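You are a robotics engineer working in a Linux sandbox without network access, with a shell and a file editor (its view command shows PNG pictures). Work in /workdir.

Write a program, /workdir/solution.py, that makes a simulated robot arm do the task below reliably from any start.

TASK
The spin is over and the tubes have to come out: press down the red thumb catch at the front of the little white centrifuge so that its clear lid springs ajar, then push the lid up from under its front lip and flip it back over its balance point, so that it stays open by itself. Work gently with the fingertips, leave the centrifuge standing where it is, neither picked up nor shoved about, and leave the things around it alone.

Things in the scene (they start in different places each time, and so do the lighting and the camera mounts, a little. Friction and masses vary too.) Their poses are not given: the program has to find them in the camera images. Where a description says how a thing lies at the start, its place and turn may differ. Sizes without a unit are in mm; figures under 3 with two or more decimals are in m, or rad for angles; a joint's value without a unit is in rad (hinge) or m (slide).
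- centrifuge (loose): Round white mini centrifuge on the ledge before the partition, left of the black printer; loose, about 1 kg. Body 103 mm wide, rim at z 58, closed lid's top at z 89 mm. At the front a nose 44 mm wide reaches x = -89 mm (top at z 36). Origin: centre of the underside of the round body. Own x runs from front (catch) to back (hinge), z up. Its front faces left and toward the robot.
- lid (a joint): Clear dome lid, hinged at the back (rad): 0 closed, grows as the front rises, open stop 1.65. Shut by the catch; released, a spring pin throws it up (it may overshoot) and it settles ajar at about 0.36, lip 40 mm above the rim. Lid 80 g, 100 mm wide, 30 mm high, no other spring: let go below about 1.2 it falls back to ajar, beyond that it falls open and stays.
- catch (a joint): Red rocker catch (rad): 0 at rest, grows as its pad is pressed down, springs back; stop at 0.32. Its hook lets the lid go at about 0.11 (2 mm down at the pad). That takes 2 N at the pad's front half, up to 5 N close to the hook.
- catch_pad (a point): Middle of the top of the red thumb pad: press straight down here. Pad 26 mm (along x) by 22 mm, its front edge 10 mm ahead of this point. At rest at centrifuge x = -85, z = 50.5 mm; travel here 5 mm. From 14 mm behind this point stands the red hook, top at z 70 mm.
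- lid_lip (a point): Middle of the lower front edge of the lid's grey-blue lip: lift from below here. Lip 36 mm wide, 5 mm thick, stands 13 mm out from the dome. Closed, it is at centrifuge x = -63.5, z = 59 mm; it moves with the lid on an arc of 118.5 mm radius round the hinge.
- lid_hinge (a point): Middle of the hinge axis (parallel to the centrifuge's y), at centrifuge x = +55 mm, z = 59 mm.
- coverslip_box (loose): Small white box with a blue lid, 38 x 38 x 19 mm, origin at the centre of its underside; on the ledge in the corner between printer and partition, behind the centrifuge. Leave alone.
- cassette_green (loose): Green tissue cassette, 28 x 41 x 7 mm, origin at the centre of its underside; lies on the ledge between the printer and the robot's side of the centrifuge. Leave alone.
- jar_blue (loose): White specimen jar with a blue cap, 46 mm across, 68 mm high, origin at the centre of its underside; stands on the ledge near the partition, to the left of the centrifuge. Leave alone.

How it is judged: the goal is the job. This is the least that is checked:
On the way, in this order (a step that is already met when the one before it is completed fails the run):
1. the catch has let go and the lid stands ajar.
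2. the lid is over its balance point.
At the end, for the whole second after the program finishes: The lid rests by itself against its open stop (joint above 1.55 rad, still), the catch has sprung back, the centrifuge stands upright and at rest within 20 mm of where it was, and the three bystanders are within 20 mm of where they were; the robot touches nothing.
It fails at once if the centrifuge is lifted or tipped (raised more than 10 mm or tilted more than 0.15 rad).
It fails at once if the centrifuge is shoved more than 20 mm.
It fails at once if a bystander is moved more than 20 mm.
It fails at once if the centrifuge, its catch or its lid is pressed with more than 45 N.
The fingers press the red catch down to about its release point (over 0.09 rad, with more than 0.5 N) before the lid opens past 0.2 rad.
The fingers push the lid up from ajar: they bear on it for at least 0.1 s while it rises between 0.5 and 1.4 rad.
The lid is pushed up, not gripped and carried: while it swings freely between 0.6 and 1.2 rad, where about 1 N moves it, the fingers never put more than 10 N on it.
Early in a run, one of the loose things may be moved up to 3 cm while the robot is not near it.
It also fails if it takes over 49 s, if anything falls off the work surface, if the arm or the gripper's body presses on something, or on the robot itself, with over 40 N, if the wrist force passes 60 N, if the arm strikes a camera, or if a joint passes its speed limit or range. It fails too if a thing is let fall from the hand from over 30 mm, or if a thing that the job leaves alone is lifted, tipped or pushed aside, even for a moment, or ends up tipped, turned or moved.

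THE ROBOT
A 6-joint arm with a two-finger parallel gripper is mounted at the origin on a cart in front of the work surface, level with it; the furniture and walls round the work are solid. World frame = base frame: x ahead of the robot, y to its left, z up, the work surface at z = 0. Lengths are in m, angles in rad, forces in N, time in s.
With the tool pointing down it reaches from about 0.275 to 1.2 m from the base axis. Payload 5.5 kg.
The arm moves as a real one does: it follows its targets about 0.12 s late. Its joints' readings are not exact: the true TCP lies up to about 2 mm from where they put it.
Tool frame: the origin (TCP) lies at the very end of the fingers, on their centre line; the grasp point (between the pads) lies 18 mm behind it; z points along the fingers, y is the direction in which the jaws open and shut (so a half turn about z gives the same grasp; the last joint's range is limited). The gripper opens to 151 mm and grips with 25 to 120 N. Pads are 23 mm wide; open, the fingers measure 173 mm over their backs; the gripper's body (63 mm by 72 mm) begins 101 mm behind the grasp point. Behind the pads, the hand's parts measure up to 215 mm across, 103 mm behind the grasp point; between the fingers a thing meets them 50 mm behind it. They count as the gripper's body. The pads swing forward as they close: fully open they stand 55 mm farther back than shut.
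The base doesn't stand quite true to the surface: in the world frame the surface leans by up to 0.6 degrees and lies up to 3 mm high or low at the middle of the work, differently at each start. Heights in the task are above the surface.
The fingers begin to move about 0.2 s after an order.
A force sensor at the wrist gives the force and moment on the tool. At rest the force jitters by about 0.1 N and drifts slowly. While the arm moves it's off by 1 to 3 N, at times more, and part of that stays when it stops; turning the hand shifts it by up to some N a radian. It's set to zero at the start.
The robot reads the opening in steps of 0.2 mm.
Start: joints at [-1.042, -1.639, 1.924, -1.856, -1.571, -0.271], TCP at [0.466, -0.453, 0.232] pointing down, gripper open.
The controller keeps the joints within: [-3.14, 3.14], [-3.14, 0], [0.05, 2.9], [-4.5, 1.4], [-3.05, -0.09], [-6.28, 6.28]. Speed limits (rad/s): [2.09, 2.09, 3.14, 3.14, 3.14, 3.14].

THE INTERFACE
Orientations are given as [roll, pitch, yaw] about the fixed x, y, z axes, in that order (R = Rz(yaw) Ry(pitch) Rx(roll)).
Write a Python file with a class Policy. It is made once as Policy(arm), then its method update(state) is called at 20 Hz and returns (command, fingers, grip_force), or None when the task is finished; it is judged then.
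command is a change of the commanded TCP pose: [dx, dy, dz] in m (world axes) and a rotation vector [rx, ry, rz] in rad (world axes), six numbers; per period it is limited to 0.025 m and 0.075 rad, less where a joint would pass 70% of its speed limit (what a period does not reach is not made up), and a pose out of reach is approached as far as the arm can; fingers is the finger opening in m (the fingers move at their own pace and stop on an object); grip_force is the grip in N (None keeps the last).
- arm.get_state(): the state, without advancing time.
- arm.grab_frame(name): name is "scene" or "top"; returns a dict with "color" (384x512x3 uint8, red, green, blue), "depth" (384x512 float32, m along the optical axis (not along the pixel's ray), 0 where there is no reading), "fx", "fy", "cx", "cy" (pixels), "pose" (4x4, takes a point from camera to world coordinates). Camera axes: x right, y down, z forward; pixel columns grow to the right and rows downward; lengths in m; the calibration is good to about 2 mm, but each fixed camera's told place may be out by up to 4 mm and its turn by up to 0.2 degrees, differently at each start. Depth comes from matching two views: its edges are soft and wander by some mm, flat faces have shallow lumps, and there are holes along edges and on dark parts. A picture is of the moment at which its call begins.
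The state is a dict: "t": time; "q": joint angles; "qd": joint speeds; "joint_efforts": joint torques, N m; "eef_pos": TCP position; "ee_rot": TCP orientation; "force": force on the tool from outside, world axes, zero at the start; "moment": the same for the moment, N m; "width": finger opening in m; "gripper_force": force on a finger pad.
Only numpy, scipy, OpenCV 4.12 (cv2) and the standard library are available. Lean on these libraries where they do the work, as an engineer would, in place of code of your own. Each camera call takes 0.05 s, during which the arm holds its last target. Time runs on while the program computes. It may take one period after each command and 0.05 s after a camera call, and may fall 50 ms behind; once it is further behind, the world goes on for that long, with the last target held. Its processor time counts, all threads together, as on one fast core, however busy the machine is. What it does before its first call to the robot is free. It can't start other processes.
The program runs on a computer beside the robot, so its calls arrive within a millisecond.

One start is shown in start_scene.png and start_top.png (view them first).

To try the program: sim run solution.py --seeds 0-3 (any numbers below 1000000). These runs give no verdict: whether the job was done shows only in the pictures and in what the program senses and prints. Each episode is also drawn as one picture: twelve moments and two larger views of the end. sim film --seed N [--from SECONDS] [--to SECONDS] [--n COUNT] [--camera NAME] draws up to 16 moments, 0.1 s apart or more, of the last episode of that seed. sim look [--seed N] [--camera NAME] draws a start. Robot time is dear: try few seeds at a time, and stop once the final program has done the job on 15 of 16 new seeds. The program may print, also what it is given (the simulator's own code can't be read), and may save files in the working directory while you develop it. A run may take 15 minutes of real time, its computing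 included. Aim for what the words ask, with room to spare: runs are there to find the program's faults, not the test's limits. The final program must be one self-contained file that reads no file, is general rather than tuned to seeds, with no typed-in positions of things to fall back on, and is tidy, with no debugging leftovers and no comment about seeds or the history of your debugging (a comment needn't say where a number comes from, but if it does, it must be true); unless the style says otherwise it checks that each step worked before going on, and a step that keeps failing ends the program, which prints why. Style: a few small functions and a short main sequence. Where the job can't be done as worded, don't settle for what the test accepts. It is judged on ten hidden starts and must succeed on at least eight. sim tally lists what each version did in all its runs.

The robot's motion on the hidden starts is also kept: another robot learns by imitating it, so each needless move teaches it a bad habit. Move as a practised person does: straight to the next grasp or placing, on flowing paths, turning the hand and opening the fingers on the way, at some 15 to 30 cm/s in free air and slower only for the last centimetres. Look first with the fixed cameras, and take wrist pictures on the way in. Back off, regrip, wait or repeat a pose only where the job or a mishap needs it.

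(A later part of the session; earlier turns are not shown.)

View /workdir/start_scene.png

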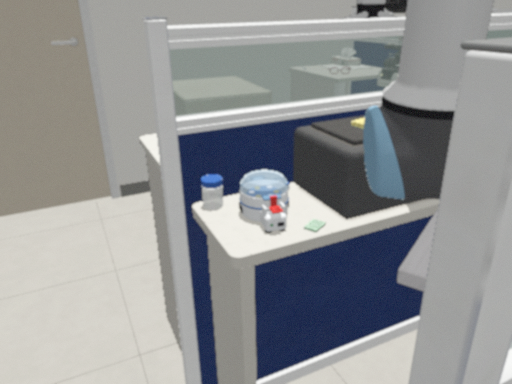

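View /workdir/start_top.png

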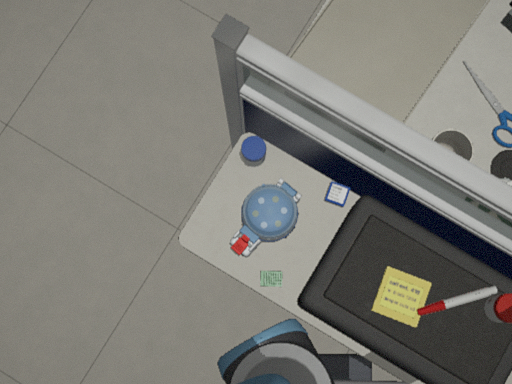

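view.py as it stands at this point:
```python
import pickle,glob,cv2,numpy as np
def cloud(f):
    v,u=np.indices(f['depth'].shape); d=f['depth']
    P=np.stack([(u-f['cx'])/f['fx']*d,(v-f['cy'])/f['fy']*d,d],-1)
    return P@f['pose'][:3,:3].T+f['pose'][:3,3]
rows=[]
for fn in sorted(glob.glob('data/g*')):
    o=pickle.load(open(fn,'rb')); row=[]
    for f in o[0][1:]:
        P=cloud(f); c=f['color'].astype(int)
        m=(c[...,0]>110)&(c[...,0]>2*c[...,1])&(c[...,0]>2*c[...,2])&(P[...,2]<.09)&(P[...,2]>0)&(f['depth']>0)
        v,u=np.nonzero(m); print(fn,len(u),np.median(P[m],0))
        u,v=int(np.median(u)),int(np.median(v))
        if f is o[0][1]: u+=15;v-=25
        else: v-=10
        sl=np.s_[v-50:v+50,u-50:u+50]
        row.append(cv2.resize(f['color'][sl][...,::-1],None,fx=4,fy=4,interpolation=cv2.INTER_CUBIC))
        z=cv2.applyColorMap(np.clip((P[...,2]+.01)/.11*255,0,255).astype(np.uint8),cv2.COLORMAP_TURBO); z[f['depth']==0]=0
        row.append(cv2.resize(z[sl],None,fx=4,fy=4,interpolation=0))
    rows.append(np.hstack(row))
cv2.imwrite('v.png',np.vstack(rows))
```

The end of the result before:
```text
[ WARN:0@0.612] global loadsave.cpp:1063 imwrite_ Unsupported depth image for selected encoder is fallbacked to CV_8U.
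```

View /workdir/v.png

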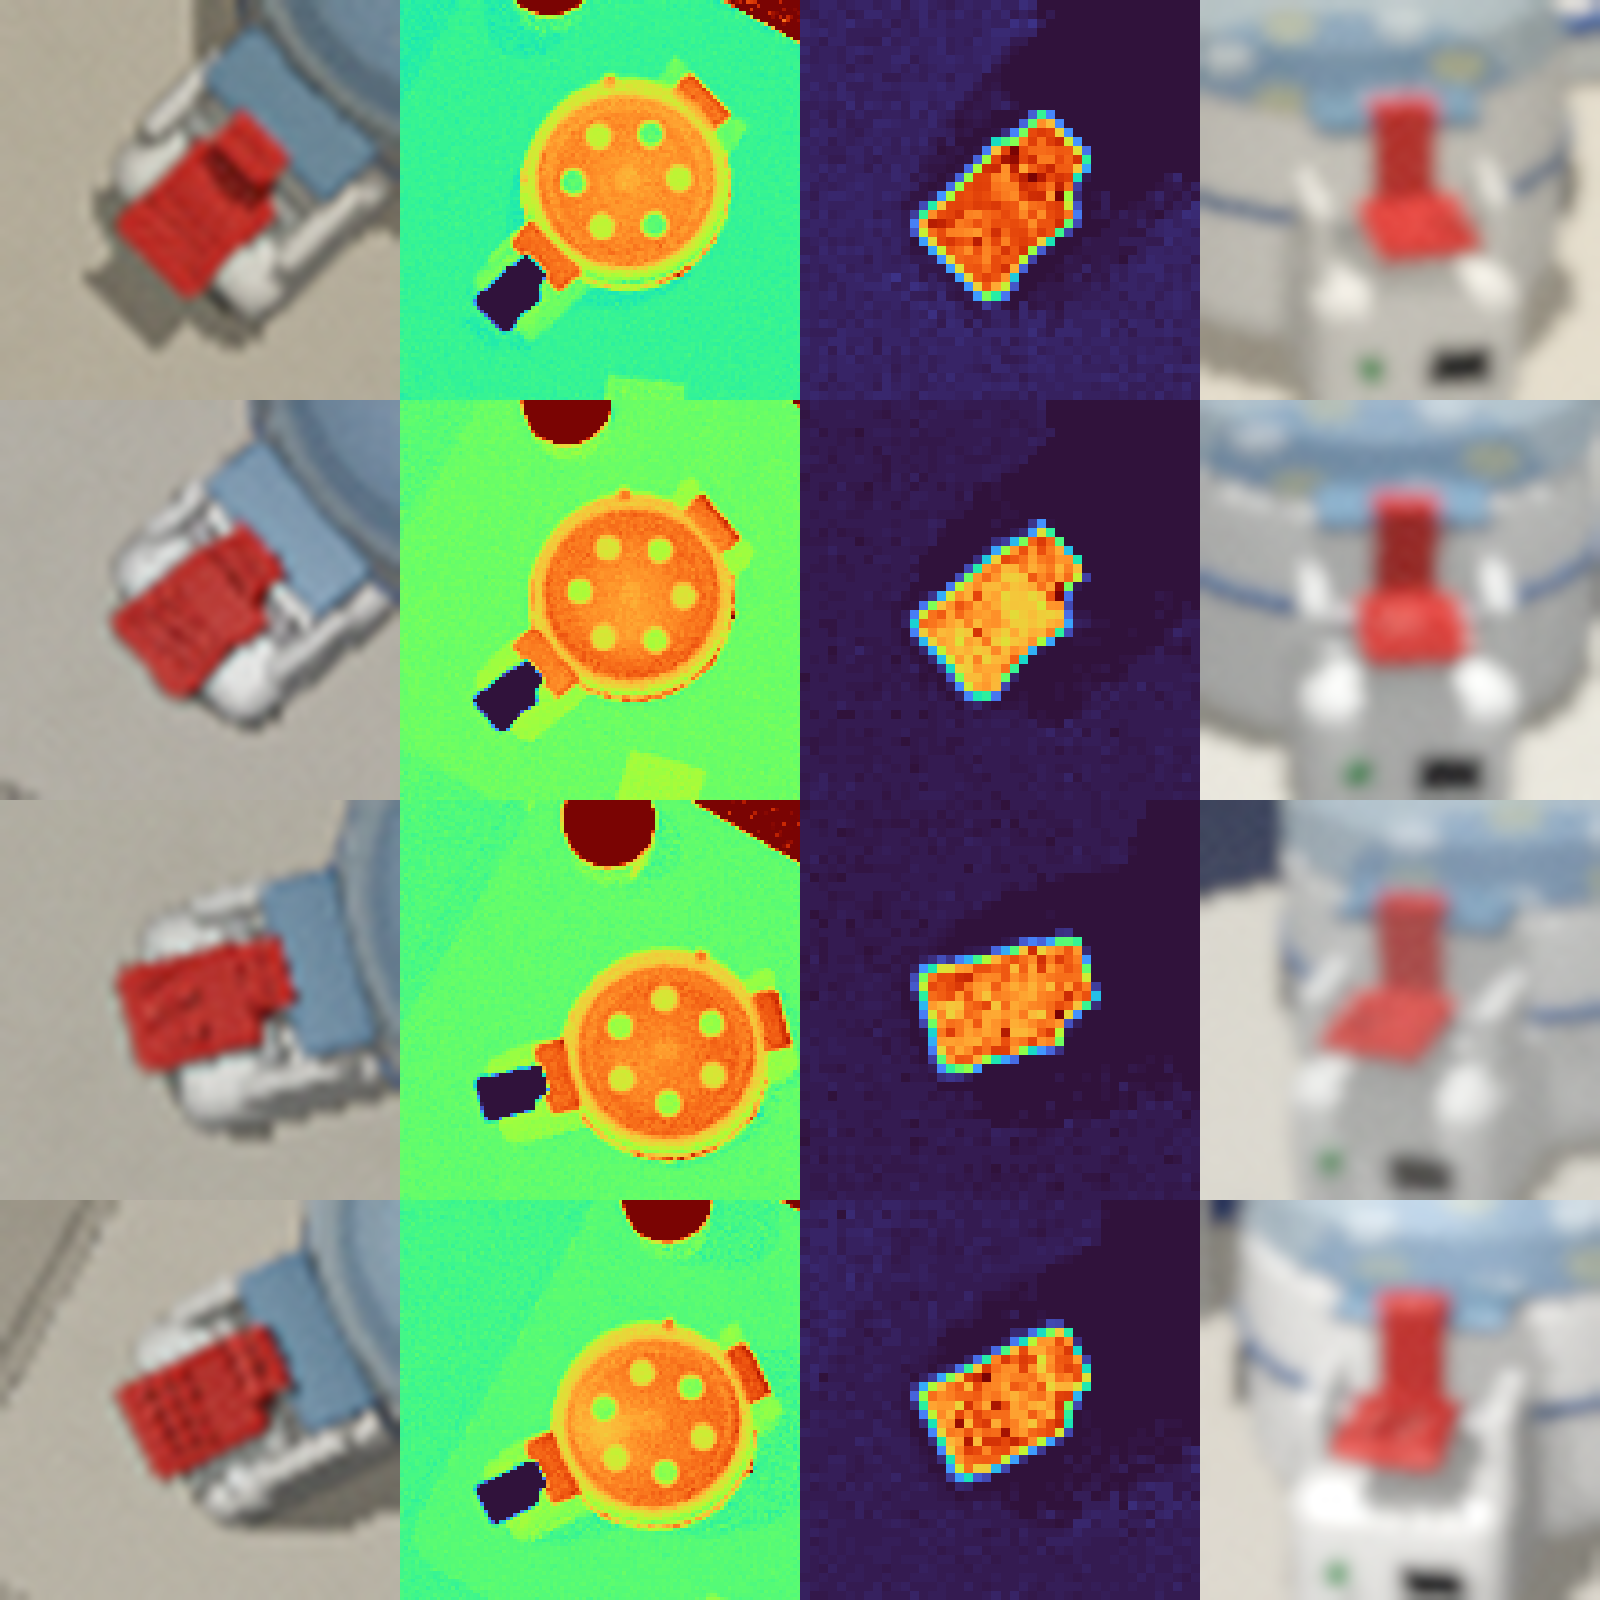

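```bash
cd /workdir; cat > solution.py <<'E'
"""Open a mini centrifuge: press its catch, then push its lid over with the shut fingertips."""
import cv2
import numpy as np
from scipy import ndimage
from scipy.interpolate import BPoly, CubicSpline
from scipy.spatial.transform import Rotation, Slerp

PERIOD = 0.05
UP = np.array([0.0, 0.0, 1.0])

# The centrifuge in its own frame (x from catch to hinge, z up).
PAD = np.array([-0.085, 0.0, 0.0505])
HINGE = np.array([0.055, 0.0, 0.059])
LIP_RADIUS = 0.1185
AJAR = 0.36
RED_MIDDLE = np.array([-0.079, 0.0, 0.056])
DOME_HEIGHT = 0.078

FINGER_HALF = 0.0115
PRESS_LEAN = 0.3
PUSH_LEAN = 0.85


class Failed(Exception):
    pass


def cloud(frame):
    v, u = np.indices(frame["depth"].shape)
    depth = np.where(frame["depth"] > 0, frame["depth"], np.nan)
    return frame["pose"][:3, 3] + ray(frame, u, v) * depth[..., None]


def ray(frame, u, v):
    x, y = (u - frame["cx"]) / frame["fx"], (v - frame["cy"]) / frame["fy"]
    return np.stack([x, y, np.ones_like(x)], -1) @ frame["pose"][:3, :3].T


def at_height(frame, mask, z):
    v, u = ndimage.center_of_mass(mask)
    eye, direction = frame["pose"][:3, 3], ray(frame, u, v)
    return eye + direction * (z - eye[2]) / direction[2]


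def tints(frame):
    r, g, b = np.moveaxis(frame["color"].astype(np.float32), -1, 0)
    total = r + g + b + 30
    return (r - g) / total, (b - r) / total


def blobs(mask, least):
    count, labels, stats, _ = cv2.connectedComponentsWithStats(mask.astype(np.uint8))
    return [labels == i for i in range(1, count) if stats[i, cv2.CC_STAT_AREA] >= least]


def find_centrifuge(frame):
    points = cloud(frame)
    z = points[..., 2]
    redness, blueness = tints(frame)
    disc = cv2.getStructuringElement(cv2.MORPH_ELLIPSE, (37, 37))
    for red in blobs(redness > 0.16, 120):
        catch = at_height(frame, red, RED_MIDDLE[2])
        near = np.hypot(*(points[..., :2] - catch[:2]).T).T < 0.15
        ledge = near & (np.abs(z) < 0.025)
        if red.sum() > 320 or ledge.sum() < 1000:
            continue
        blue = ndimage.binary_fill_holes(blueness > np.median(blueness[ledge]) + 0.06)
        for dome in blobs(cv2.morphologyEx(blue.astype(np.uint8), cv2.MORPH_OPEN, disc), 1500):
            axis = (at_height(frame, dome, DOME_HEIGHT) - catch)[:2]
            print('det', red.sum(), dome.sum(), np.linalg.norm(axis).round(4), catch.round(4), np.arctan2(axis[1], axis[0]).round(3))
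            if abs(np.linalg.norm(axis) + RED_MIDDLE[0]) < 0.006 and dome.sum() < 3200:
                turn = Rotation.from_euler("z", np.arctan2(axis[1], axis[0]))
                return catch - turn.apply(RED_MIDDLE), turn
    return None


def hand_turn(turn, lean):
    return turn * Rotation.from_euler("xy", [np.pi, -lean])


def corner(lean):
    return FINGER_HALF * np.array([np.cos(lean), 0, np.sin(lean)])


class Policy:
    def __init__(self, arm):
        self.arm = arm
        self.state = arm.get_state()
        self.pos = np.array(self.state["eef_pos"])
        self.rot = Rotation.from_euler("xyz", self.state["ee_rot"])
        self.steps = self.run()

    def update(self, state):
        self.state = state
        target = next(self.steps, None)
        if target is None:
            return None
        pos, rot = target
        command = np.r_[pos - self.pos, (rot * self.rot.inv()).as_rotvec()]
        self.pos, self.rot = pos, rot
        return command, 0.0, 25.0

    def follow(self, curve, rot, speed):
        u = np.linspace(0, 1, 200)
        length = np.r_[0, np.cumsum(np.linalg.norm(np.diff(curve(u), axis=0), axis=1))]
        n = int(1.5 * length[-1] / speed / PERIOD) + 1
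        turn = Slerp([0, 1], Rotation.concatenate([self.rot, rot]))
        for k in range(1, n + 1):
            s = (k / n) ** 2 * (3 - 2 * k / n)
            yield curve(np.interp(s * length[-1], length, u)), turn(s)

    def hold(self, n):
        for _ in range(n):
            yield self.pos, self.rot

    def run(self):
        origin, turn = find_centrifuge(self.arm.grab_frame("top"))
        W = lambda p: origin + turn.apply(p)
        bez = lambda *p: BPoly(np.array([self.pos, *p])[:, None], [0, 1])
        hover = W(PAD + [0.004, 0, 0.035] - corner(PRESS_LEAN))
        for k, t in enumerate(self.follow(bez(self.pos + 0.42 * UP, hover + 0.55 * UP, hover), hand_turn(turn, PRESS_LEAN), 0.3)):
            if k % 10 == 0 and k > 35:
                self.arm.grab_frame("top"); self.arm.grab_frame("scene")
            yield t
        yield from self.hold(5)
        self.arm.grab_frame("top"); self.arm.grab_frame("scene")
        f0 = self.state["force"].copy()
        while self.pos[2] > 0.035 and (self.state["force"] - f0)[2] < 7:
            yield self.pos - 0.0008 * UP, self.rot
        yield from self.hold(8)
        self.arm.grab_frame("top"); self.arm.grab_frame("scene")
        def lip(a, inset=0.0):
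            return HINGE + (LIP_RADIUS - inset) * np.array([-np.cos(a), 0, np.sin(a)])
        c = corner(PUSH_LEAN)
        yield from self.follow(bez(self.pos + 0.015 * UP, W([-0.085, 0, 0.09] - c)), hand_turn(turn, PUSH_LEAN), 0.08)
        yield from self.hold(5)
        self.arm.grab_frame("top"); self.arm.grab_frame("scene")
        pts = [self.pos] + [W(lip(a, 0.012) - c) for a in np.linspace(0.3, 1.36, 8)]
        yield from self.follow(CubicSpline(np.linspace(0, 1, 9), pts), self.rot, 0.1)
        yield from self.follow(bez(self.pos + turn.apply([-0.04, 0, 0.03])), self.rot, 0.15)
        yield from self.hold(10)
        self.arm.grab_frame("top"); self.arm.grab_frame("scene")
E
cat > mk.sh <<'E'
# logging copy of the solution
cat solution.py > dbg.py
cat >> dbg.py <<'F'

import pickle as _pk
_P = Policy
class _Arm:
    def __init__(s, a): s.a=a; s.frames=[]
    def get_state(s): return s.a.get_state()
    def grab_frame(s, n):
        st=s.a.get_state(); f=s.a.grab_frame(n); s.frames.append((n,st,f)); return f
class Policy(_P):
    def __init__(s, arm):
        s.log=[]; super().__init__(_Arm(arm))
    def update(s, st):
        r=super().update(st); s.log.append((st,s.pos.copy()))
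        if r is None:
            key='%d'%(abs(s.arm.frames[0][2]['pose'][:3,3]).sum()*1e6%1e5)
            print('log',key); _pk.dump((s.log,s.arm.frames),open(f'/workdir/data/r{key}.pkl','wb'))
        return r
F
E
cat > t.py <<'E'
import pickle,glob,time,numpy as np,solution as S
for fn in sorted(glob.glob('data/g*')):
    for o in pickle.load(open(fn,'rb')):
        t=time.time(); r=S.find_centrifuge(o[1]); print(time.time()-t)
print(S.hand_turn(S.Rotation.identity(),.5).as_matrix().round(2))
from scipy.interpolate import BPoly
s=np.array([.466,-.453,.232]);h=np.array([.4,.18,.085])
p=BPoly(np.array([s,s+[0,0,.42],h+[0,0,.55],h])[:,None],[0,1])(np.linspace(0,1,21))
print(np.c_[p,(p[:,:2]-[.65,.18])@[.866,-.5]].round(3))
E
python3 t.py
```

```text
det 211 2314 0.0773 [0.4036 0.171  0.056 ] -0.817
0.04536890983581543
det 210 2379 0.0759 [0.4037 0.171  0.056 ] -0.811
0.0310056209564209
det 211 2383 0.0764 [0.4036 0.171  0.056 ] -0.814
0.02872753143310547
det 192 2475 0.0749 [0.3913 0.1793 0.056 ] -0.934
0.032404422760009766
det 191 2474 0.0749 [0.3912 0.1793 0.056 ] -0.932
0.02884364128112793
det 193 2479 0.0751 [0.3914 0.1793 0.056 ] -0.935
0.031020164489746094
det 197 2365 0.0778 [0.43   0.1905 0.056 ] -1.324
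0.027460098266601562
det 197 2350 0.0782 [0.43   0.1905 0.056 ] -1.326
0.028081893920898438
det 197 2364 0.0778 [0.43   0.1905 0.056 ] -1.324
0.02756333351135254
det 191 2213 0.0778 [0.4236 0.2264 0.056 ] -1.16
0.031151294708251953
det 190 2230 0.0778 [0.4236 0.2264 0.056 ] -1.162
0.02911090850830078
det 190 2210 0.0774 [0.4236 0.2264 0.056 ] -1.165
0.029378414154052734
[[ 0.88 -0.    0.48]
 [ 0.   -1.   -0.  ]
 [ 0.48  0.   -0.88]]
[[ 0.466 -0.453  0.232  0.157]
 [ 0.466 -0.448  0.292  0.154]
 [ 0.464 -0.435  0.345  0.147]
 [ 0.462 -0.415  0.391  0.134]
 [ 0.459 -0.387  0.431  0.118]
 [ 0.456 -0.354  0.464  0.099]
 [ 0.452 -0.316  0.489  0.076]
 [ 0.447 -0.275  0.508  0.052]
 [ 0.443 -0.23   0.52   0.026]
 [ 0.438 -0.184  0.525 -0.002]
 [ 0.433 -0.136  0.522 -0.03 ]
 [ 0.428 -0.089  0.512 -0.058]
 [ 0.423 -0.043  0.495 -0.085]
 [ 0.419  0.002  0.471 -0.111]
 [ 0.414  0.043  0.439 -0.136]
 [ 0.41   0.081  0.399 -0.158]
 [ 0.407  0.114  0.352 -0.178]
 [ 0.404  0.142  0.297 -0.194]
 [ 0.402  0.162  0.234 -0.206]
 [ 0.4    0.175  0.164 -0.214]
 [ 0.4    0.18   0.085 -0.216]]
```

```bash
cd /workdir; sed -i 's/RED_MIDDLE = np.array(\[-0.079/RED_MIDDLE = np.array([-0.078/' solution.py; sh mk.sh; sim run dbg.py --seeds 0
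cat > lg.py <<'E'
import pickle,sys,cv2,numpy as np,solution as S
log,fr=pickle.load(open(f'data/r{sys.argv[1]}.pkl','rb'))
o,t=S.find_centrifuge(fr[0][2])[:2]
t0=float(sys.argv[2]) if len(sys.argv)>2 else 0
for st,p in log:
    if st['t']>=t0: print('%.2f'%st['t'],(t.inv().apply(st['eef_pos']-o)*1e3).round(1),(t.inv().apply(p-o)*1e3).round(1),t.inv().apply(st['force']).round(1),'%.0f'%(st['width']*1e3))
def px(f,p):
    q=np.linalg.inv(f['pose'])@np.r_[p,1]; return np.array([q[0]/q[2]*f['fx']+f['cx'],q[1]/q[2]*f['fy']+f['cy']])
ims=[]
for n,st,f in fr:
    c=px(f,o+t.apply([-.04,0,.08])).astype(int)
    im=cv2.resize(np.ascontiguousarray(f['color'][c[1]-65:c[1]+65,c[0]-65:c[0]+65,::-1]),None,fx=3,fy=3,interpolation=cv2.INTER_CUBIC)
    q=(px(f,st['eef_pos'])-c+65.5)*3
    cv2.circle(im,tuple(q.astype(int).tolist()),2,(0,255,0),-1)
    cv2.putText(im,'%.2f'%st['t'],(5,20),0,.6,(0,255,255)); ims.append(im)
while len(ims)%4: ims.append(ims[0]*0)
cv2.imwrite('v.png',np.vstack([np.hstack(ims[i:i+4]) for i in range(0,len(ims),4)]))
E
```

```text
seed 0: stopped at 9.82 s: the arm or the gripper's body pressed on something with over 40 N (arm upper on partition_mid_c2) (9.82 s)
  peaks (forces smoothed over 0.04 s; joint_speed as a share of its limit): {'wrist_N': 28.61, 'joint_speed': 0.35}
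  printed:
    det 197 2365 0.0778 [0.43   0.1905 0.056 ] -1.324
seed 0 drawn, picture: /workdir/pics/film_5_0.png
1 run
```

View /workdir/pics/film_5_0.png

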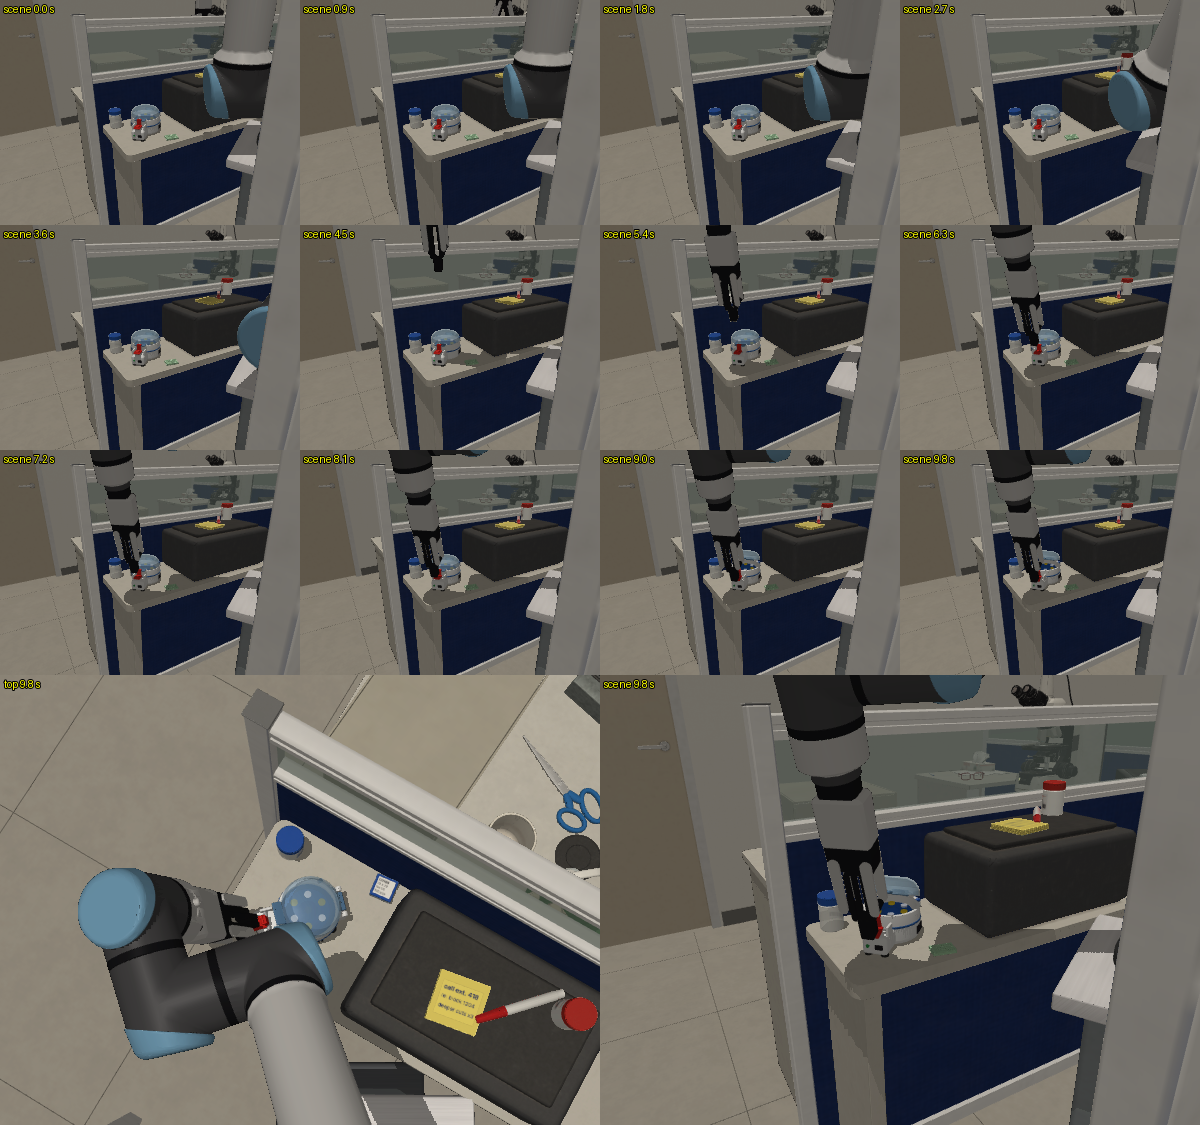

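```bash
cd /workdir; cat > kin.py <<'E'
import numpy as np
from scipy.spatial.transform import Rotation as R
from scipy.optimize import least_squares
d=[.1807,0,0,.17415,.11985,.11655];a=[0,-.6127,-.57155,0,0,0];al=[np.pi/2,0,0,np.pi/2,-np.pi/2,0]
def frames(q):
    T=np.diag([-1.,-1,1,1]);o=[]
    for i in range(6):
        c,s,ca,sa=np.cos(q[i]),np.sin(q[i]),np.cos(al[i]),np.sin(al[i])
        T=T@np.array([[c,-s*ca,s*sa,a[i]*c],[s,c*ca,-c*sa,a[i]*s],[0,sa,ca,d[i]],[0,0,0,1]]);o.append(T)
    return o
q0=np.array([-1.042,-1.6387,1.9242,-1.8563,-1.5708,-.271])
T0=np.eye(4);T0[:3,:3]=R.from_euler('xyz',[np.pi,0,-.771]).as_matrix();T0[:3,3]=[.4662,-.45297,.232]
tool=np.linalg.inv(frames(q0)[-1])@T0
def ik(p,r,q=None):
    def f(q):
        T=frames(q)[-1]@tool; return np.r_[T[:3,3]-p,(R.from_matrix(T[:3,:3])*r.inv()).as_rotvec()]
    return least_squares(f,np.array([0,-1.8,2.3,-2,-1.57,0.7]) if q is None else q).x
if __name__=='__main__':
    import solution as S
    np.set_printoptions(precision=3,suppress=True)
    print(tool)
    for lean in (0,.3,.35,.4,.6,.85):
        q=ik([.427,.205,.05],S.hand_turn(R.from_euler('z',-1.324),lean)); F=frames(q)
        print(lean,q,'elbow',F[1][:3,3]-.176*F[1][:3,2],'sh',F[0][:3,3]-.176*F[0][:3,2],F[4][:3,3])
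E
python3 kin.py
cat > post.py <<'E'
import pickle,glob,cv2,numpy as np
from view import cloud
np.set_printoptions(precision=3,suppress=True,linewidth=200)
ims=[]
for fn in sorted(glob.glob('data/g*')):
    f=pickle.load(open(fn,'rb'))[0][2];P=cloud(f);ims.append(f['color'][...,::-1])
    for v in (70,200,370):
        print(v,[(u,*P[v,u].round(3).tolist()) for u in range(430,512,16) if f['depth'][v,u]>0])
cv2.imwrite('v.png',np.vstack([np.hstack(ims[:2]),np.hstack(ims[2:4])]))
E
python3 post.py | tail -12
```

View /workdir/v.png

```text
[[-0.     1.    -0.     0.   ]
 [-1.    -0.     0.     0.   ]
 [ 0.     0.     1.     0.282]
 [ 0.     0.     0.     1.   ]]
0 [ 0.07  -1.816  2.423 -2.178 -1.571  1.394] elbow [-0.136 -0.186  0.775] sh [ 0.012 -0.176  0.181] [0.427 0.205 0.449]
0.3 [ 0.327 -1.718  2.383 -2.211 -1.87   1.655] elbow [-0.029 -0.196  0.787] sh [ 0.057 -0.167  0.181] [0.398 0.319 0.431]
0.35 [ 0.366 -1.696  2.374 -2.205 -1.918  1.697] elbow [-0.009 -0.192  0.789] sh [ 0.063 -0.164  0.181] [0.394 0.337 0.425]
0.4 [ 0.403 -1.673  2.365 -2.197 -1.966  1.74 ] elbow [ 0.012 -0.186  0.79 ] sh [ 0.069 -0.162  0.181] [0.389 0.355 0.418]
0.6 [ 0.535 -1.569  2.322 -2.132 -2.143  1.916] elbow [ 0.091 -0.151  0.793] sh [ 0.09  -0.151  0.181] [0.372 0.423 0.38 ]
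0.85 [ 0.66  -1.423  2.257 -1.975 -2.329  2.158] elbow [ 0.179 -0.084  0.787] sh [ 0.108 -0.139  0.181] [0.354 0.495 0.314]
70 [(430, 0.174, 0.144, 0.308), (446, 0.152, 0.153, 0.311), (462, 0.134, 0.147, 0.312), (478, 0.116, 0.139, 0.312), (494, 0.1, 0.114, 0.311), (510, 0.138, -0.724, 0.221)]
200 [(478, 0.086, 0.083, 0.112), (494, 0.064, 0.101, 0.125), (510, 0.04, 0.555, 0.302)]
370 [(430, 0.098, 0.118, -0.216), (446, 0.073, 0.118, -0.201), (462, 0.042, 0.543, 0.185), (478, 0.034, 0.556, 0.201), (494, 0.028, 0.561, 0.209), (510, 0.021, 0.566, 0.217)]
70 [(430, 0.151, 0.153, 0.321), (446, 0.131, 0.156, 0.323), (462, 0.114, 0.145, 0.323), (478, 0.098, 0.12, 0.322), (494, 0.154, -0.686, 0.246), (510, 0.034, 0.555, 0.366)]
200 [(430, 0.125, 0.137, 0.133), (446, 0.104, 0.133, 0.137), (462, 0.084, 0.121, 0.138), (478, 0.034, 0.556, 0.309), (494, 0.028, 0.558, 0.311), (510, 0.022, 0.563, 0.314)]
370 [(430, 0.054, 0.38, 0.046), (446, 0.031, 0.558, 0.21), (462, 0.023, 0.563, 0.218), (478, 0.017, 0.566, 0.225), (494, 0.011, 0.571, 0.232), (510, 0.005, 0.57, 0.235)]
70 [(430, 0.125, 0.148, 0.308), (446, 0.108, 0.134, 0.308), (462, 0.096, 0.07, 0.301), (478, 0.036, 0.552, 0.359), (494, 0.03, 0.555, 0.359), (510, 0.024, 0.557, 0.36)]
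200 [(430, 0.142, -0.142, 0.003), (446, 0.116, -0.183, -0.007), (462, 0.033, 0.553, 0.301), (478, 0.027, 0.555, 0.304), (494, 0.021, 0.56, 0.307), (510, 0.015, 0.563, 0.309)]
370 [(430, 0.034, 0.553, 0.199), (446, 0.026, 0.558, 0.208), (462, 0.019, 0.56, 0.213), (478, 0.013, 0.567, 0.223), (494, 0.007, 0.567, 0.226), (510, -0.0, 0.559, 0.223)]
70 [(430, 0.136, 0.15, 0.314), (446, 0.118, 0.142, 0.314), (462, 0.101, 0.127, 0.314), (494, 0.03, 0.555, 0.367), (510, 0.025, 0.56, 0.368)]
200 [(430, 0.112, 0.125, 0.123), (462, 0.032, 0.557, 0.311), (478, 0.025, 0.559, 0.314), (494, 0.02, 0.562, 0.316), (510, 0.014, 0.565, 0.319)]
370 [(430, 0.03, 0.557, 0.213), (446, 0.022, 0.561, 0.22), (462, 0.016, 0.566, 0.229), (478, 0.009, 0.568, 0.234), (494, 0.003, 0.567, 0.237), (510, -0.004, 0.555, 0.23)]
```

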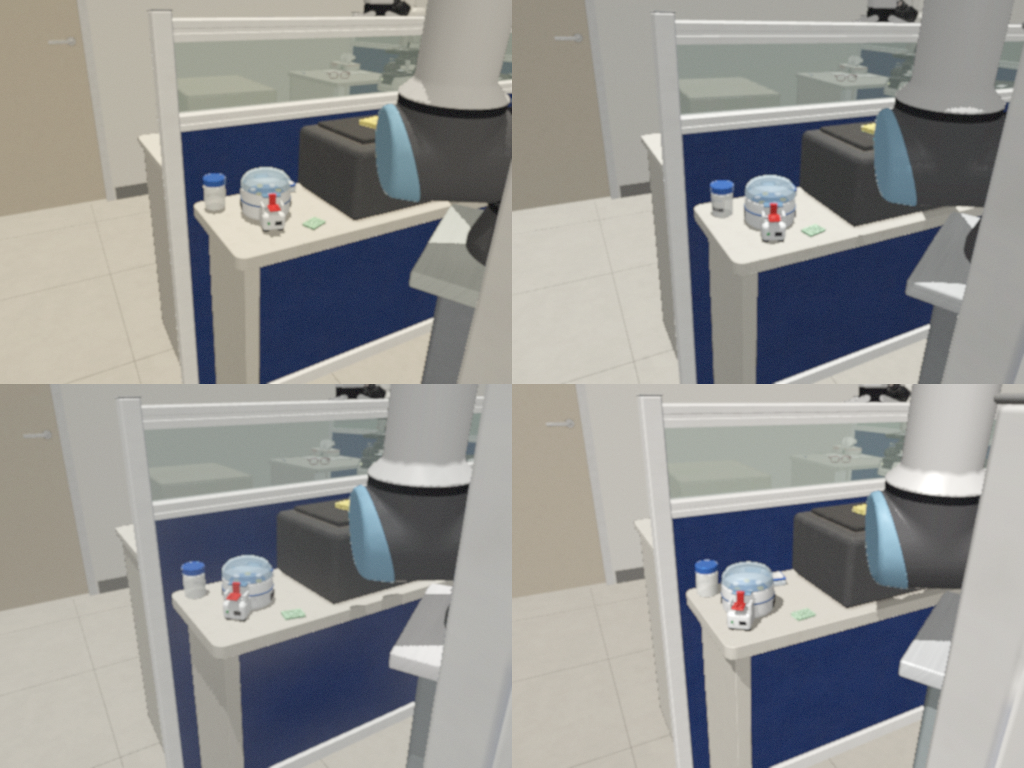

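```bash
cd /workdir; cat > cl.py <<'E'
import pickle,glob,numpy as np,solution as S
from kin import *
from view import cloud
np.set_printoptions(precision=3,suppress=True,linewidth=200)
# arm profile from the pictures at the start pose
l=np.array([.863,.505]);r=np.array([.505,-.863])
for fn in sorted(glob.glob('data/g*'))[:2]:
  for k in(1,2):
    f=pickle.load(open(fn,'rb'))[0][k];P=cloud(f)[f['depth']>0]
    P=P[(np.hypot(P[:,0]-.16,P[:,1]-.1)<.14)&(P[:,2]>.1)]
    print(k,[(round(z,2),np.percentile(P[abs(P[:,2]-z)<.01,:2]@l,98).round(3).item(),np.percentile(P[abs(P[:,2]-z)<.01,:2]@r,1).round(3).item()) for z in(.18,.22,.26,.3,.34,.38,.42) if (abs(P[:,2]-z)<.01).sum()>10])
def clear(q):
    s,c=np.sin(q[0]+.524),np.cos(q[0]+.524); b=np.tan(-q[1]-np.pi/2)
    return .243-(.262*s+.065*c), .243-(.176*s+.22*b*c+.06)
if __name__=='__main__':
  for cx,cy in[(.42,.11),(.42,.16),(.45,.135),(.47,.11),(.47,.16),(.45,.185)]:
    for h in(-.75,-1.05,-1.35):
        t=R.from_euler('z',h);out=[]
        for lean in(0,.1,.2,.3,.4):
            q=ik(np.array([cx,cy,0])+t.apply([-.093,0,.05]),S.hand_turn(t,lean));W=frames(q)[4][:3,3]
            out.append('%.2f,%.2f:%3.0f %3.0f'%(W[0],W[1],*np.array(clear(q))*1e3))
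        print(cx,cy,h,' | '.join(out))
E
python3 cl.py | tail -22
```

```text
1 [(0.18, 0.263, -0.078), (0.22, 0.263, -0.071), (0.26, 0.261, -0.066), (0.3, 0.241, -0.057), (0.34, 0.229, -0.046), (0.38, 0.228, -0.042), (0.42, 0.229, -0.039)]
2 [(0.18, 0.268, -0.076), (0.22, 0.269, -0.076), (0.26, 0.252, -0.079), (0.3, 0.232, -0.062), (0.34, 0.231, -0.065), (0.38, 0.232, -0.068)]
1 [(0.18, 0.263, -0.07), (0.22, 0.262, -0.064), (0.26, 0.259, -0.055), (0.3, 0.24, -0.042), (0.34, 0.23, -0.043), (0.38, 0.23, -0.036), (0.42, 0.23, -0.025)]
2 [(0.18, 0.266, -0.087), (0.22, 0.269, -0.082), (0.26, 0.265, -0.084), (0.3, 0.235, -0.068), (0.34, 0.233, -0.07), (0.38, 0.233, -0.072)]
0.42 0.11 -0.75 0.35,0.17: 56   4 | 0.32,0.20: 41  -8 | 0.29,0.23: 25 -15 | 0.27,0.25: 11 -18 | 0.24,0.28: -2 -16
0.42 0.11 -1.05 0.37,0.19: 47  16 | 0.35,0.22: 31   9 | 0.33,0.26: 16   5 | 0.32,0.29:  3   4 | 0.30,0.33: -8   5
0.42 0.11 -1.35 0.40,0.20: 43  28 | 0.39,0.24: 27  24 | 0.38,0.28: 13  22 | 0.37,0.32:  2  22 | 0.37,0.35: -7  22
0.42 0.16 -0.75 0.35,0.22: 31   6 | 0.32,0.25: 18  -2 | 0.29,0.28:  5  -7 | 0.27,0.30: -6  -8 | 0.24,0.33:-15  -6
0.42 0.16 -1.05 0.37,0.24: 26  16 | 0.35,0.27: 12  11 | 0.33,0.31: -0   9 | 0.32,0.34:-10   9 | 0.30,0.38:-17   9
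0.42 0.16 -1.35 0.40,0.25: 24  26 | 0.39,0.29: 11  24 | 0.38,0.33: -0  23 | 0.37,0.37: -9  23 | 0.37,0.40:-15  23
0.45 0.135 -0.75 0.38,0.20: 44  20 | 0.35,0.23: 30   9 | 0.32,0.25: 17   3 | 0.30,0.28:  5  -1 | 0.27,0.30: -6  -1
0.45 0.135 -1.05 0.40,0.22: 37  29 | 0.38,0.25: 23  22 | 0.36,0.28: 10  18 | 0.35,0.32: -1  16 | 0.33,0.35:-10  15
0.45 0.135 -1.35 0.43,0.23: 34  38 | 0.42,0.26: 20  34 | 0.41,0.30:  8  31 | 0.40,0.34: -1  30 | 0.40,0.38: -9  30
0.47 0.11 -0.75 0.40,0.17: 56  31 | 0.37,0.20: 43  19 | 0.34,0.23: 29  10 | 0.32,0.25: 16   5 | 0.29,0.28:  4   3
0.47 0.11 -1.05 0.42,0.19: 48  39 | 0.40,0.22: 33  30 | 0.38,0.26: 20  25 | 0.37,0.29:  7  21 | 0.35,0.33: -3  20
0.47 0.11 -1.35 0.45,0.20: 45  48 | 0.44,0.24: 30  42 | 0.43,0.28: 17  39 | 0.42,0.32:  6  37 | 0.42,0.35: -3  36
0.47 0.16 -0.75 0.40,0.22: 34  28 | 0.37,0.25: 22  18 | 0.34,0.28: 10  12 | 0.32,0.30: -0   8 | 0.29,0.33: -9   7
0.47 0.16 -1.05 0.42,0.24: 29  35 | 0.40,0.27: 16  29 | 0.38,0.31:  4  24 | 0.37,0.34: -5  22 | 0.35,0.38:-13  21
0.47 0.16 -1.35 0.45,0.25: 27  44 | 0.44,0.29: 14  40 | 0.43,0.33:  4  37 | 0.42,0.37: -5  35 | 0.42,0.40:-11  34
0.45 0.185 -0.75 0.38,0.25: 23  20 | 0.35,0.28: 12  12 | 0.32,0.30:  1   7 | 0.30,0.33: -9   5 | 0.27,0.35:-16   4
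0.45 0.185 -1.05 0.40,0.27: 19  28 | 0.38,0.30:  7  22 | 0.36,0.33: -3  19 | 0.35,0.37:-12  17 | 0.33,0.40:-18  17
0.45 0.185 -1.35 0.43,0.28: 18  36 | 0.42,0.31:  6  33 | 0.41,0.35: -3  31 | 0.40,0.39:-11  30 | 0.40,0.43:-16  30
```

```bash
cd /workdir; python3 - <<'E'
s=open('solution.py').read()
i=s.index('def hand_turn')
s=s[:i].replace('''PRESS_LEAN = 0.3
PUSH_LEAN = 0.85
''','''HAND_LENGTH = 0.399
WRIST_SPOT = np.array([0.375, 0.272])
''').replace("            print('det', red.sum(), dome.sum(), np.linalg.norm(axis).round(4), catch.round(4), np.arctan2(axis[1], axis[0]).round(3))\n","")+'''
def hand_turn(edge, turn):
    reach = edge[:2] - WRIST_SPOT
    z = np.r_[reach, -np.sqrt(HAND_LENGTH**2 - reach @ reach)] / HAND_LENGTH
    x = np.cross(z, turn.apply([0, 1, 0]))
    x /= np.linalg.norm(x)
    return Rotation.from_matrix(np.column_stack([x, np.cross(z, x), z]))


def bezier(*points):
    return BPoly(np.array(points)[:, None], [0, 1])(np.linspace(0, 1, 80))


def paced(path, first, top, last, accel=0.5):
    along = np.r_[0, np.cumsum(np.linalg.norm(np.diff(path, axis=0), axis=1))]
    speed = np.minimum(top, np.sqrt(np.minimum(first**2 + 2 * accel * along, last**2 + 2 * accel * (along[-1] - along))))
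    times = np.r_[0, np.cumsum(2 * np.diff(along) / (speed[1:] + speed[:-1]))]
    ticks = np.linspace(0, times[-1], int(np.ceil(times[-1] / PERIOD)) + 1)[1:]
    return np.column_stack([np.interp(ticks, times, axis) for axis in path.T])


def push_path(origin, turn):
    points = []
    for angle, overlap in [(0.36, 0.020), (0.46, 0.014), (0.6, 0.013), (0.8, 0.013), (1.0, 0.013), (1.2, 0.013), (1.4, 0.013)]:
        lip = origin + turn.apply(HINGE + LIP_RADIUS * np.array([-np.cos(angle), 0, np.sin(angle)]))
        down = np.cross(turn.apply([0, 1, 0]), hand_turn(lip, turn).apply([1, 0, 0]))
        points.append(lip + overlap * down)
    return np.array(points)


class Policy:
    def __init__(self, arm):
        self.arm = arm
        self.state = arm.get_state()
        self.pos = np.array(self.state["eef_pos"])
        self.rot = Rotation.from_euler("xyz", self.state["ee_rot"])
        self.edge = self.pos + self.rot.apply([FINGER_HALF, 0, 0])
        self.steps = self.run()

    def update(self, state):
        self.state = state
        target = next(self.steps, None)
        if target is None:
            return None
        self.edge, rot = target
        pos = self.edge - rot.apply([FINGER_HALF, 0, 0])
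        command = np.r_[pos - self.pos, (rot * self.rot.inv()).as_rotvec()]
        self.pos, self.rot = pos, rot
        return command, 0.0, 25.0

    def hold(self, n):
        for _ in range(n):
            yield self.edge, self.rot

    def shots(self):
        self.arm.grab_frame("top"); self.arm.grab_frame("scene")

    def run(self):
        origin, turn = find_centrifuge(self.arm.grab_frame("top"))
        self.arm.grab_frame("scene")
        W = lambda *p: origin + turn.apply(p)
        swing = lambda path: ((p, hand_turn(p, turn)) for p in path)
        gate = W(-0.083, 0, 0.19)
        path = paced(bezier(self.edge, self.edge + 0.36 * UP, gate + 0.39 * UP, gate), 0, 0.3, 0.2)
        rots = Slerp([0, 1], Rotation.concatenate([self.rot, hand_turn(gate, turn)]))(np.linspace(0, 1, len(path)))
        for k, t in enumerate(zip(path, rots)):
            if k % 15 == 14:
                self.arm.grab_frame("scene")
            yield t
        self.arm.grab_frame("scene")
        yield from swing(paced(bezier(self.edge, W(-0.083, 0, 0.064)), 0.2, 0.2, 0.015))
        yield from self.hold(5)
        self.shots()
        f0 = self.state["force"].copy()
        while self.edge[2] > 0.040 and (self.state["force"] - f0)[2] < 5:
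            yield self.edge - 0.0005 * UP, self.rot
        self.shots()
        push = push_path(origin, turn)
        yield from swing(paced(bezier(self.edge, W(-0.083, 0, 0.082), W(-0.075, 0, 0.075), push[0] - turn.apply([0.006, 0, 0.004])), 0, 0.06, 0.0))
        yield from self.hold(5)
        self.shots()
        pts = np.vstack([self.edge, push])
        u = np.r_[0, np.cumsum(np.linalg.norm(np.diff(pts, axis=0), axis=1))]
        yield from swing(paced(CubicSpline(u, pts)(np.linspace(0, u[-1], 80)), 0.0, 0.1, 0, 0.15))
        yield from self.hold(10)
        self.shots()
'''
open('solution.py','w').write(s)
E
cat > off.py <<'E'
import numpy as np,solution as S
from kin import *
def clear(q):
    s,c=np.sin(q[0]+.524),np.cos(q[0]+.524); b=np.tan(-q[1]-np.pi/2)
    return .243-(.262*s+.065*c), .243-(.176*s+.22*b*c+.056)
class A:
    def get_state(s): return dict(eef_pos=T0[:3,3],ee_rot=[np.pi,0,-.771],force=np.zeros(3))
    def grab_frame(s,n): return None
for cx,cy in[(.42,.11),(.42,.16),(.45,.135),(.48,.10),(.45,.185)]:
    for h in(-.75,-1.35):
        S.find_centrifuge=lambda f:(np.array([cx,cy,0]),R.from_euler('z',h))
        p=S.Policy(A());q=q0;C=[];Z=[];k=0
        while p.update(A().get_state()):
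            k+=1
            if k%3: continue
            q=ik(p.pos,p.rot,q);C.append(clear(q))
            if abs((p.pos[:2]-[.65,.18])@[.866,-.5])<.05:Z.append(p.pos[2])
        print(cx,cy,h,(np.min(C,0)*1e3).round(),np.argmin(C,0)*3,k,np.round(min(Z),3),p.rot.as_matrix()[:,0].round(2))
E
python3 off.py
```

```text
0.42 0.11 -0.75 [ 11. -15.] [99 57] 219 0.468 [ 0.64 -0.6   0.47]
0.42 0.11 -1.35 [ 11. -13.] [96 57] 221 0.48 [ 0.19 -0.83  0.52]
0.42 0.16 -0.75 [ 11. -15.] [87 60] 221 0.467 [ 0.68 -0.63  0.38]
0.42 0.16 -1.35 [ 11. -12.] [96 60] 222 0.479 [ 0.2  -0.89  0.4 ]
0.45 0.135 -0.75 [ 11. -14.] [87 57] 220 0.48 [ 0.64 -0.6   0.48]
0.45 0.135 -1.35 [ 11. -11.] [87 57] 221 0.479 [ 0.19 -0.86  0.48]
0.48 0.1 -0.75 [ 12. -13.] [108  57] 219 0.482 [ 0.59 -0.55  0.6 ]
0.48 0.1 -1.35 [ 11. -10.] [108  57] 220 0.481 [ 0.18 -0.79  0.59]
0.45 0.185 -0.75 [ 11. -14.] [141  60] 223 0.477 [ 0.68 -0.63  0.39]
0.45 0.185 -1.35 [ 11. -10.] [120  60] 224 0.476 [ 0.2  -0.91  0.36]
```

```bash
cd /workdir; cat > off2.py <<'E'
import numpy as np,solution as S
from scipy.spatial.transform import Slerp
from kin import *
def clear(q):
    s,c=np.sin(q[0]+.524),np.cos(q[0]+.524); b=np.tan(-q[1]-np.pi/2)
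    return .243-(.262*s+.065*c), .243-(.176*s+.22*b*c+.056)
st=np.array([.474,-.461,.232]);r0=R.from_euler('xyz',[np.pi,0,-.771]);U=S.UP
for gz,h1,h2,out,pw in[(.19,.36,.39,0,1),(.19,.33,.35,.1,2),(.19,.3,.38,.14,2),(.19,.3,.38,.14,1),(.19,.28,.4,.18,2),(.16,.28,.44,.16,2),(.16,.28,.44,.2,3)]:
  res=[]
  for cx,cy,h in[(.42,.11,-.75),(.42,.16,-.75),(.48,.1,-1.35),(.45,.185,-1.35)]:
    t=R.from_euler('z',h);g=np.array([cx,cy,0])+t.apply([-.083,0,gz])
    rad=np.r_[g[:2]/np.linalg.norm(g[:2]),0]
    P=S.paced(S.bezier(st,st+h1*U,g+h2*U+out*rad,g),0,.3,.2)
    Q=Slerp([0,1],R.concatenate([r0,S.hand_turn(g,t)]))(np.linspace(0,1,len(P))**pw)
    q=q0;C=[]
    for p,r in list(zip(P,Q))[::-1][::3][::-1]:
        q=ik(p-r.apply([.0115,0,0]),r,q);C.append(clear(q))
    n=(P[:,:2]-[.65,.18])@[.866,-.5]
    res.append((*(np.min(C,0)*1e3).round().tolist(),round(C[-1][1]*1e3),round(1e3*np.hypot(np.maximum(abs(n)-.02,0),np.maximum(P[:,2]-.4,0)).min()),len(P)))
  print(gz,h1,h2,out,pw,res)
E
python3 off2.py
```

```text
0.19 0.36 0.39 0 1 [(11.0, -15.0, -4, 79, 71), (11.0, -15.0, -5, 76, 73), (11.0, -10.0, 3, 79, 71), (11.0, -10.0, 0, 81, 76)]
0.19 0.33 0.35 0.1 2 [(11.0, -6.0, -4, 64, 69), (11.0, -6.0, -5, 60, 72), (11.0, 2.0, 3, 42, 69), (11.0, 0.0, 0, 64, 74)]
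0.19 0.3 0.38 0.14 2 [(11.0, -5.0, -4, 62, 69), (11.0, -5.0, -5, 57, 72), (11.0, 3.0, 3, 40, 70), (11.0, 0.0, 0, 62, 75)]
0.19 0.3 0.38 0.14 1 [(11.0, -4.0, -4, 62, 69), (11.0, -5.0, -5, 57, 72), (11.0, 3.0, 3, 40, 70), (11.0, 0.0, 0, 62, 75)]
0.19 0.28 0.4 0.18 2 [(11.0, -4.0, -4, 62, 70), (11.0, -5.0, -5, 57, 73), (11.0, 3.0, 3, 36, 70), (11.0, 0.0, 0, 61, 76)]
0.16 0.28 0.44 0.16 2 [(11.0, -2.0, -1, 61, 71), (11.0, -2.0, -2, 56, 74), (11.0, 7.0, 8, 36, 72), (11.0, 4.0, 4, 61, 77)]
0.16 0.28 0.44 0.2 3 [(11.0, -1.0, -1, 63, 72), (11.0, -2.0, -2, 59, 75), (11.0, 8.0, 8, 28, 72), (11.0, 4.0, 4, 63, 77)]
```

```bash
cd /workdir; cat > off3.py <<'E'
import numpy as np,solution as S
from scipy.spatial.transform import Slerp
from kin import *
def clear(q):
    s,c=np.sin(q[0]+.524),np.cos(q[0]+.524); b=np.tan(-q[1]-np.pi/2)
    return .243-(.262*s+.065*c), .243-(.176*s+.22*b*c+.056)
U=S.UP;st=T0[:3,3];r0=R.from_matrix(T0[:3,:3])
g=np.array([.4262,.2055,.082]);r1=R.from_euler('z',-1.324)*R.from_euler('xy',[np.pi,-.3])
q=q0;o=[]
for p,r in zip(S.bezier(st,st+.42*U,g+.55*U,g)[::4],Slerp([0,1],R.concatenate([r0,r1]))(np.linspace(0,1,20))):
    q=ik(p,r,q);o.append(round(clear(q)[1]*1e3))
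print('first run',o)
for out in(0,.02,.04,.06,.08):
  S.WRIST_SPOT=np.array([.375,.272])+out*np.array([.966,.257]);o=[]
  for h,cx in((-.75,.42),(-1.35,.48)):
    t=R.from_euler('z',h)
    for x,z in((-.083,.05),(-.083,.1),(-.083,.15),(-.083,.2),(0,.16),(.035,.165)):
        g=np.array([cx,.135,0])+t.apply([x,0,z]);r=S.hand_turn(g,t)
        o.append(round(1e3*clear(ik(g-r.apply([.0115,0,0]),r))[1]))
  print(out,o)
E
python3 off3.py
```

```text
first run [261, 253, 243, 232, 219, 203, 184, 162, 138, 111, 83, 56, 33, 15, 4, -2, -3, 0, 6, 16]
0 [19, 8, 0, -6, 4, 7, 31, 19, 9, 1, 12, 15]
0.02 [25, 15, 7, 1, 10, 12, 35, 23, 14, 7, 17, 19]
0.04 [31, 21, 14, 8, 16, 18, 38, 28, 19, 12, 22, 24]
0.06 [37, 28, 20, 15, 22, 24, 43, 32, 24, 18, 27, 29]
0.08 [43, 34, 27, 22, 28, 29, 47, 37, 29, 24, 32, 34]
```

```bash
cd /workdir; python3 - <<'E'
s=open('solution.py').read()
s=s.replace("WRIST_SPOT = np.array([0.375, 0.272])","WRIST_SPOT = np.array([0.355, 0.267])\nWRIST_SLANT = np.array([0.39, 0.10])")
s=s.replace("reach = edge[:2] - WRIST_SPOT","reach = edge[:2] - WRIST_SPOT - WRIST_SLANT * edge[2]")
s=s.replace("self.edge + 0.36 * UP, gate + 0.39 * UP, gate","self.edge + 0.33 * UP, gate + [0.09, 0, 0.37], gate")
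open('solution.py','w').write(s)
E
python3 off.py && sh mk.sh && sim run dbg.py --seeds 0-1
```

```text
0.42 0.11 -0.75 [11. 13.] [138  60] 217 0.467 [ 0.66 -0.62  0.42]
0.42 0.11 -1.35 [11. 14.] [138  60] 219 0.462 [ 0.19 -0.83  0.53]
0.42 0.16 -0.75 [11. 12.] [141  63] 219 0.464 [ 0.69 -0.65  0.32]
0.42 0.16 -1.35 [11. 14.] [141  63] 221 0.463 [ 0.2  -0.89  0.4 ]
0.45 0.135 -0.75 [11. 13.] [138  60] 218 0.466 [ 0.66 -0.62  0.42]
0.45 0.135 -1.35 [11. 15.] [141  63] 219 0.465 [ 0.19 -0.85  0.48]
0.48 0.1 -0.75 [11. 14.] [138  60] 217 0.457 [ 0.61 -0.57  0.54]
0.48 0.1 -1.35 [11. 16.] [138  60] 218 0.447 [ 0.18 -0.79  0.59]
0.45 0.185 -0.75 [11. 13.] [141  66] 221 0.463 [ 0.69 -0.64  0.33]
0.45 0.185 -1.35 [11. 15.] [144  66] 222 0.462 [ 0.2  -0.91  0.36]
seed 0: ran (12.25 s)
  peaks (forces smoothed over 0.04 s; joint_speed as a share of its limit): {'wrist_N': 14.62, 'joint_speed': 0.32}
  printed:
    log 64941
seed 1: ran (12.65 s)
  peaks (forces smoothed over 0.04 s; joint_speed as a share of its limit): {'wrist_N': 12.03, 'joint_speed': 0.32}
  printed:
    log 70791
seed 0 drawn, picture: /workdir/pics/film_7_0.png
seed 1 drawn, picture: /workdir/pics/film_7_1.png
2 run
```

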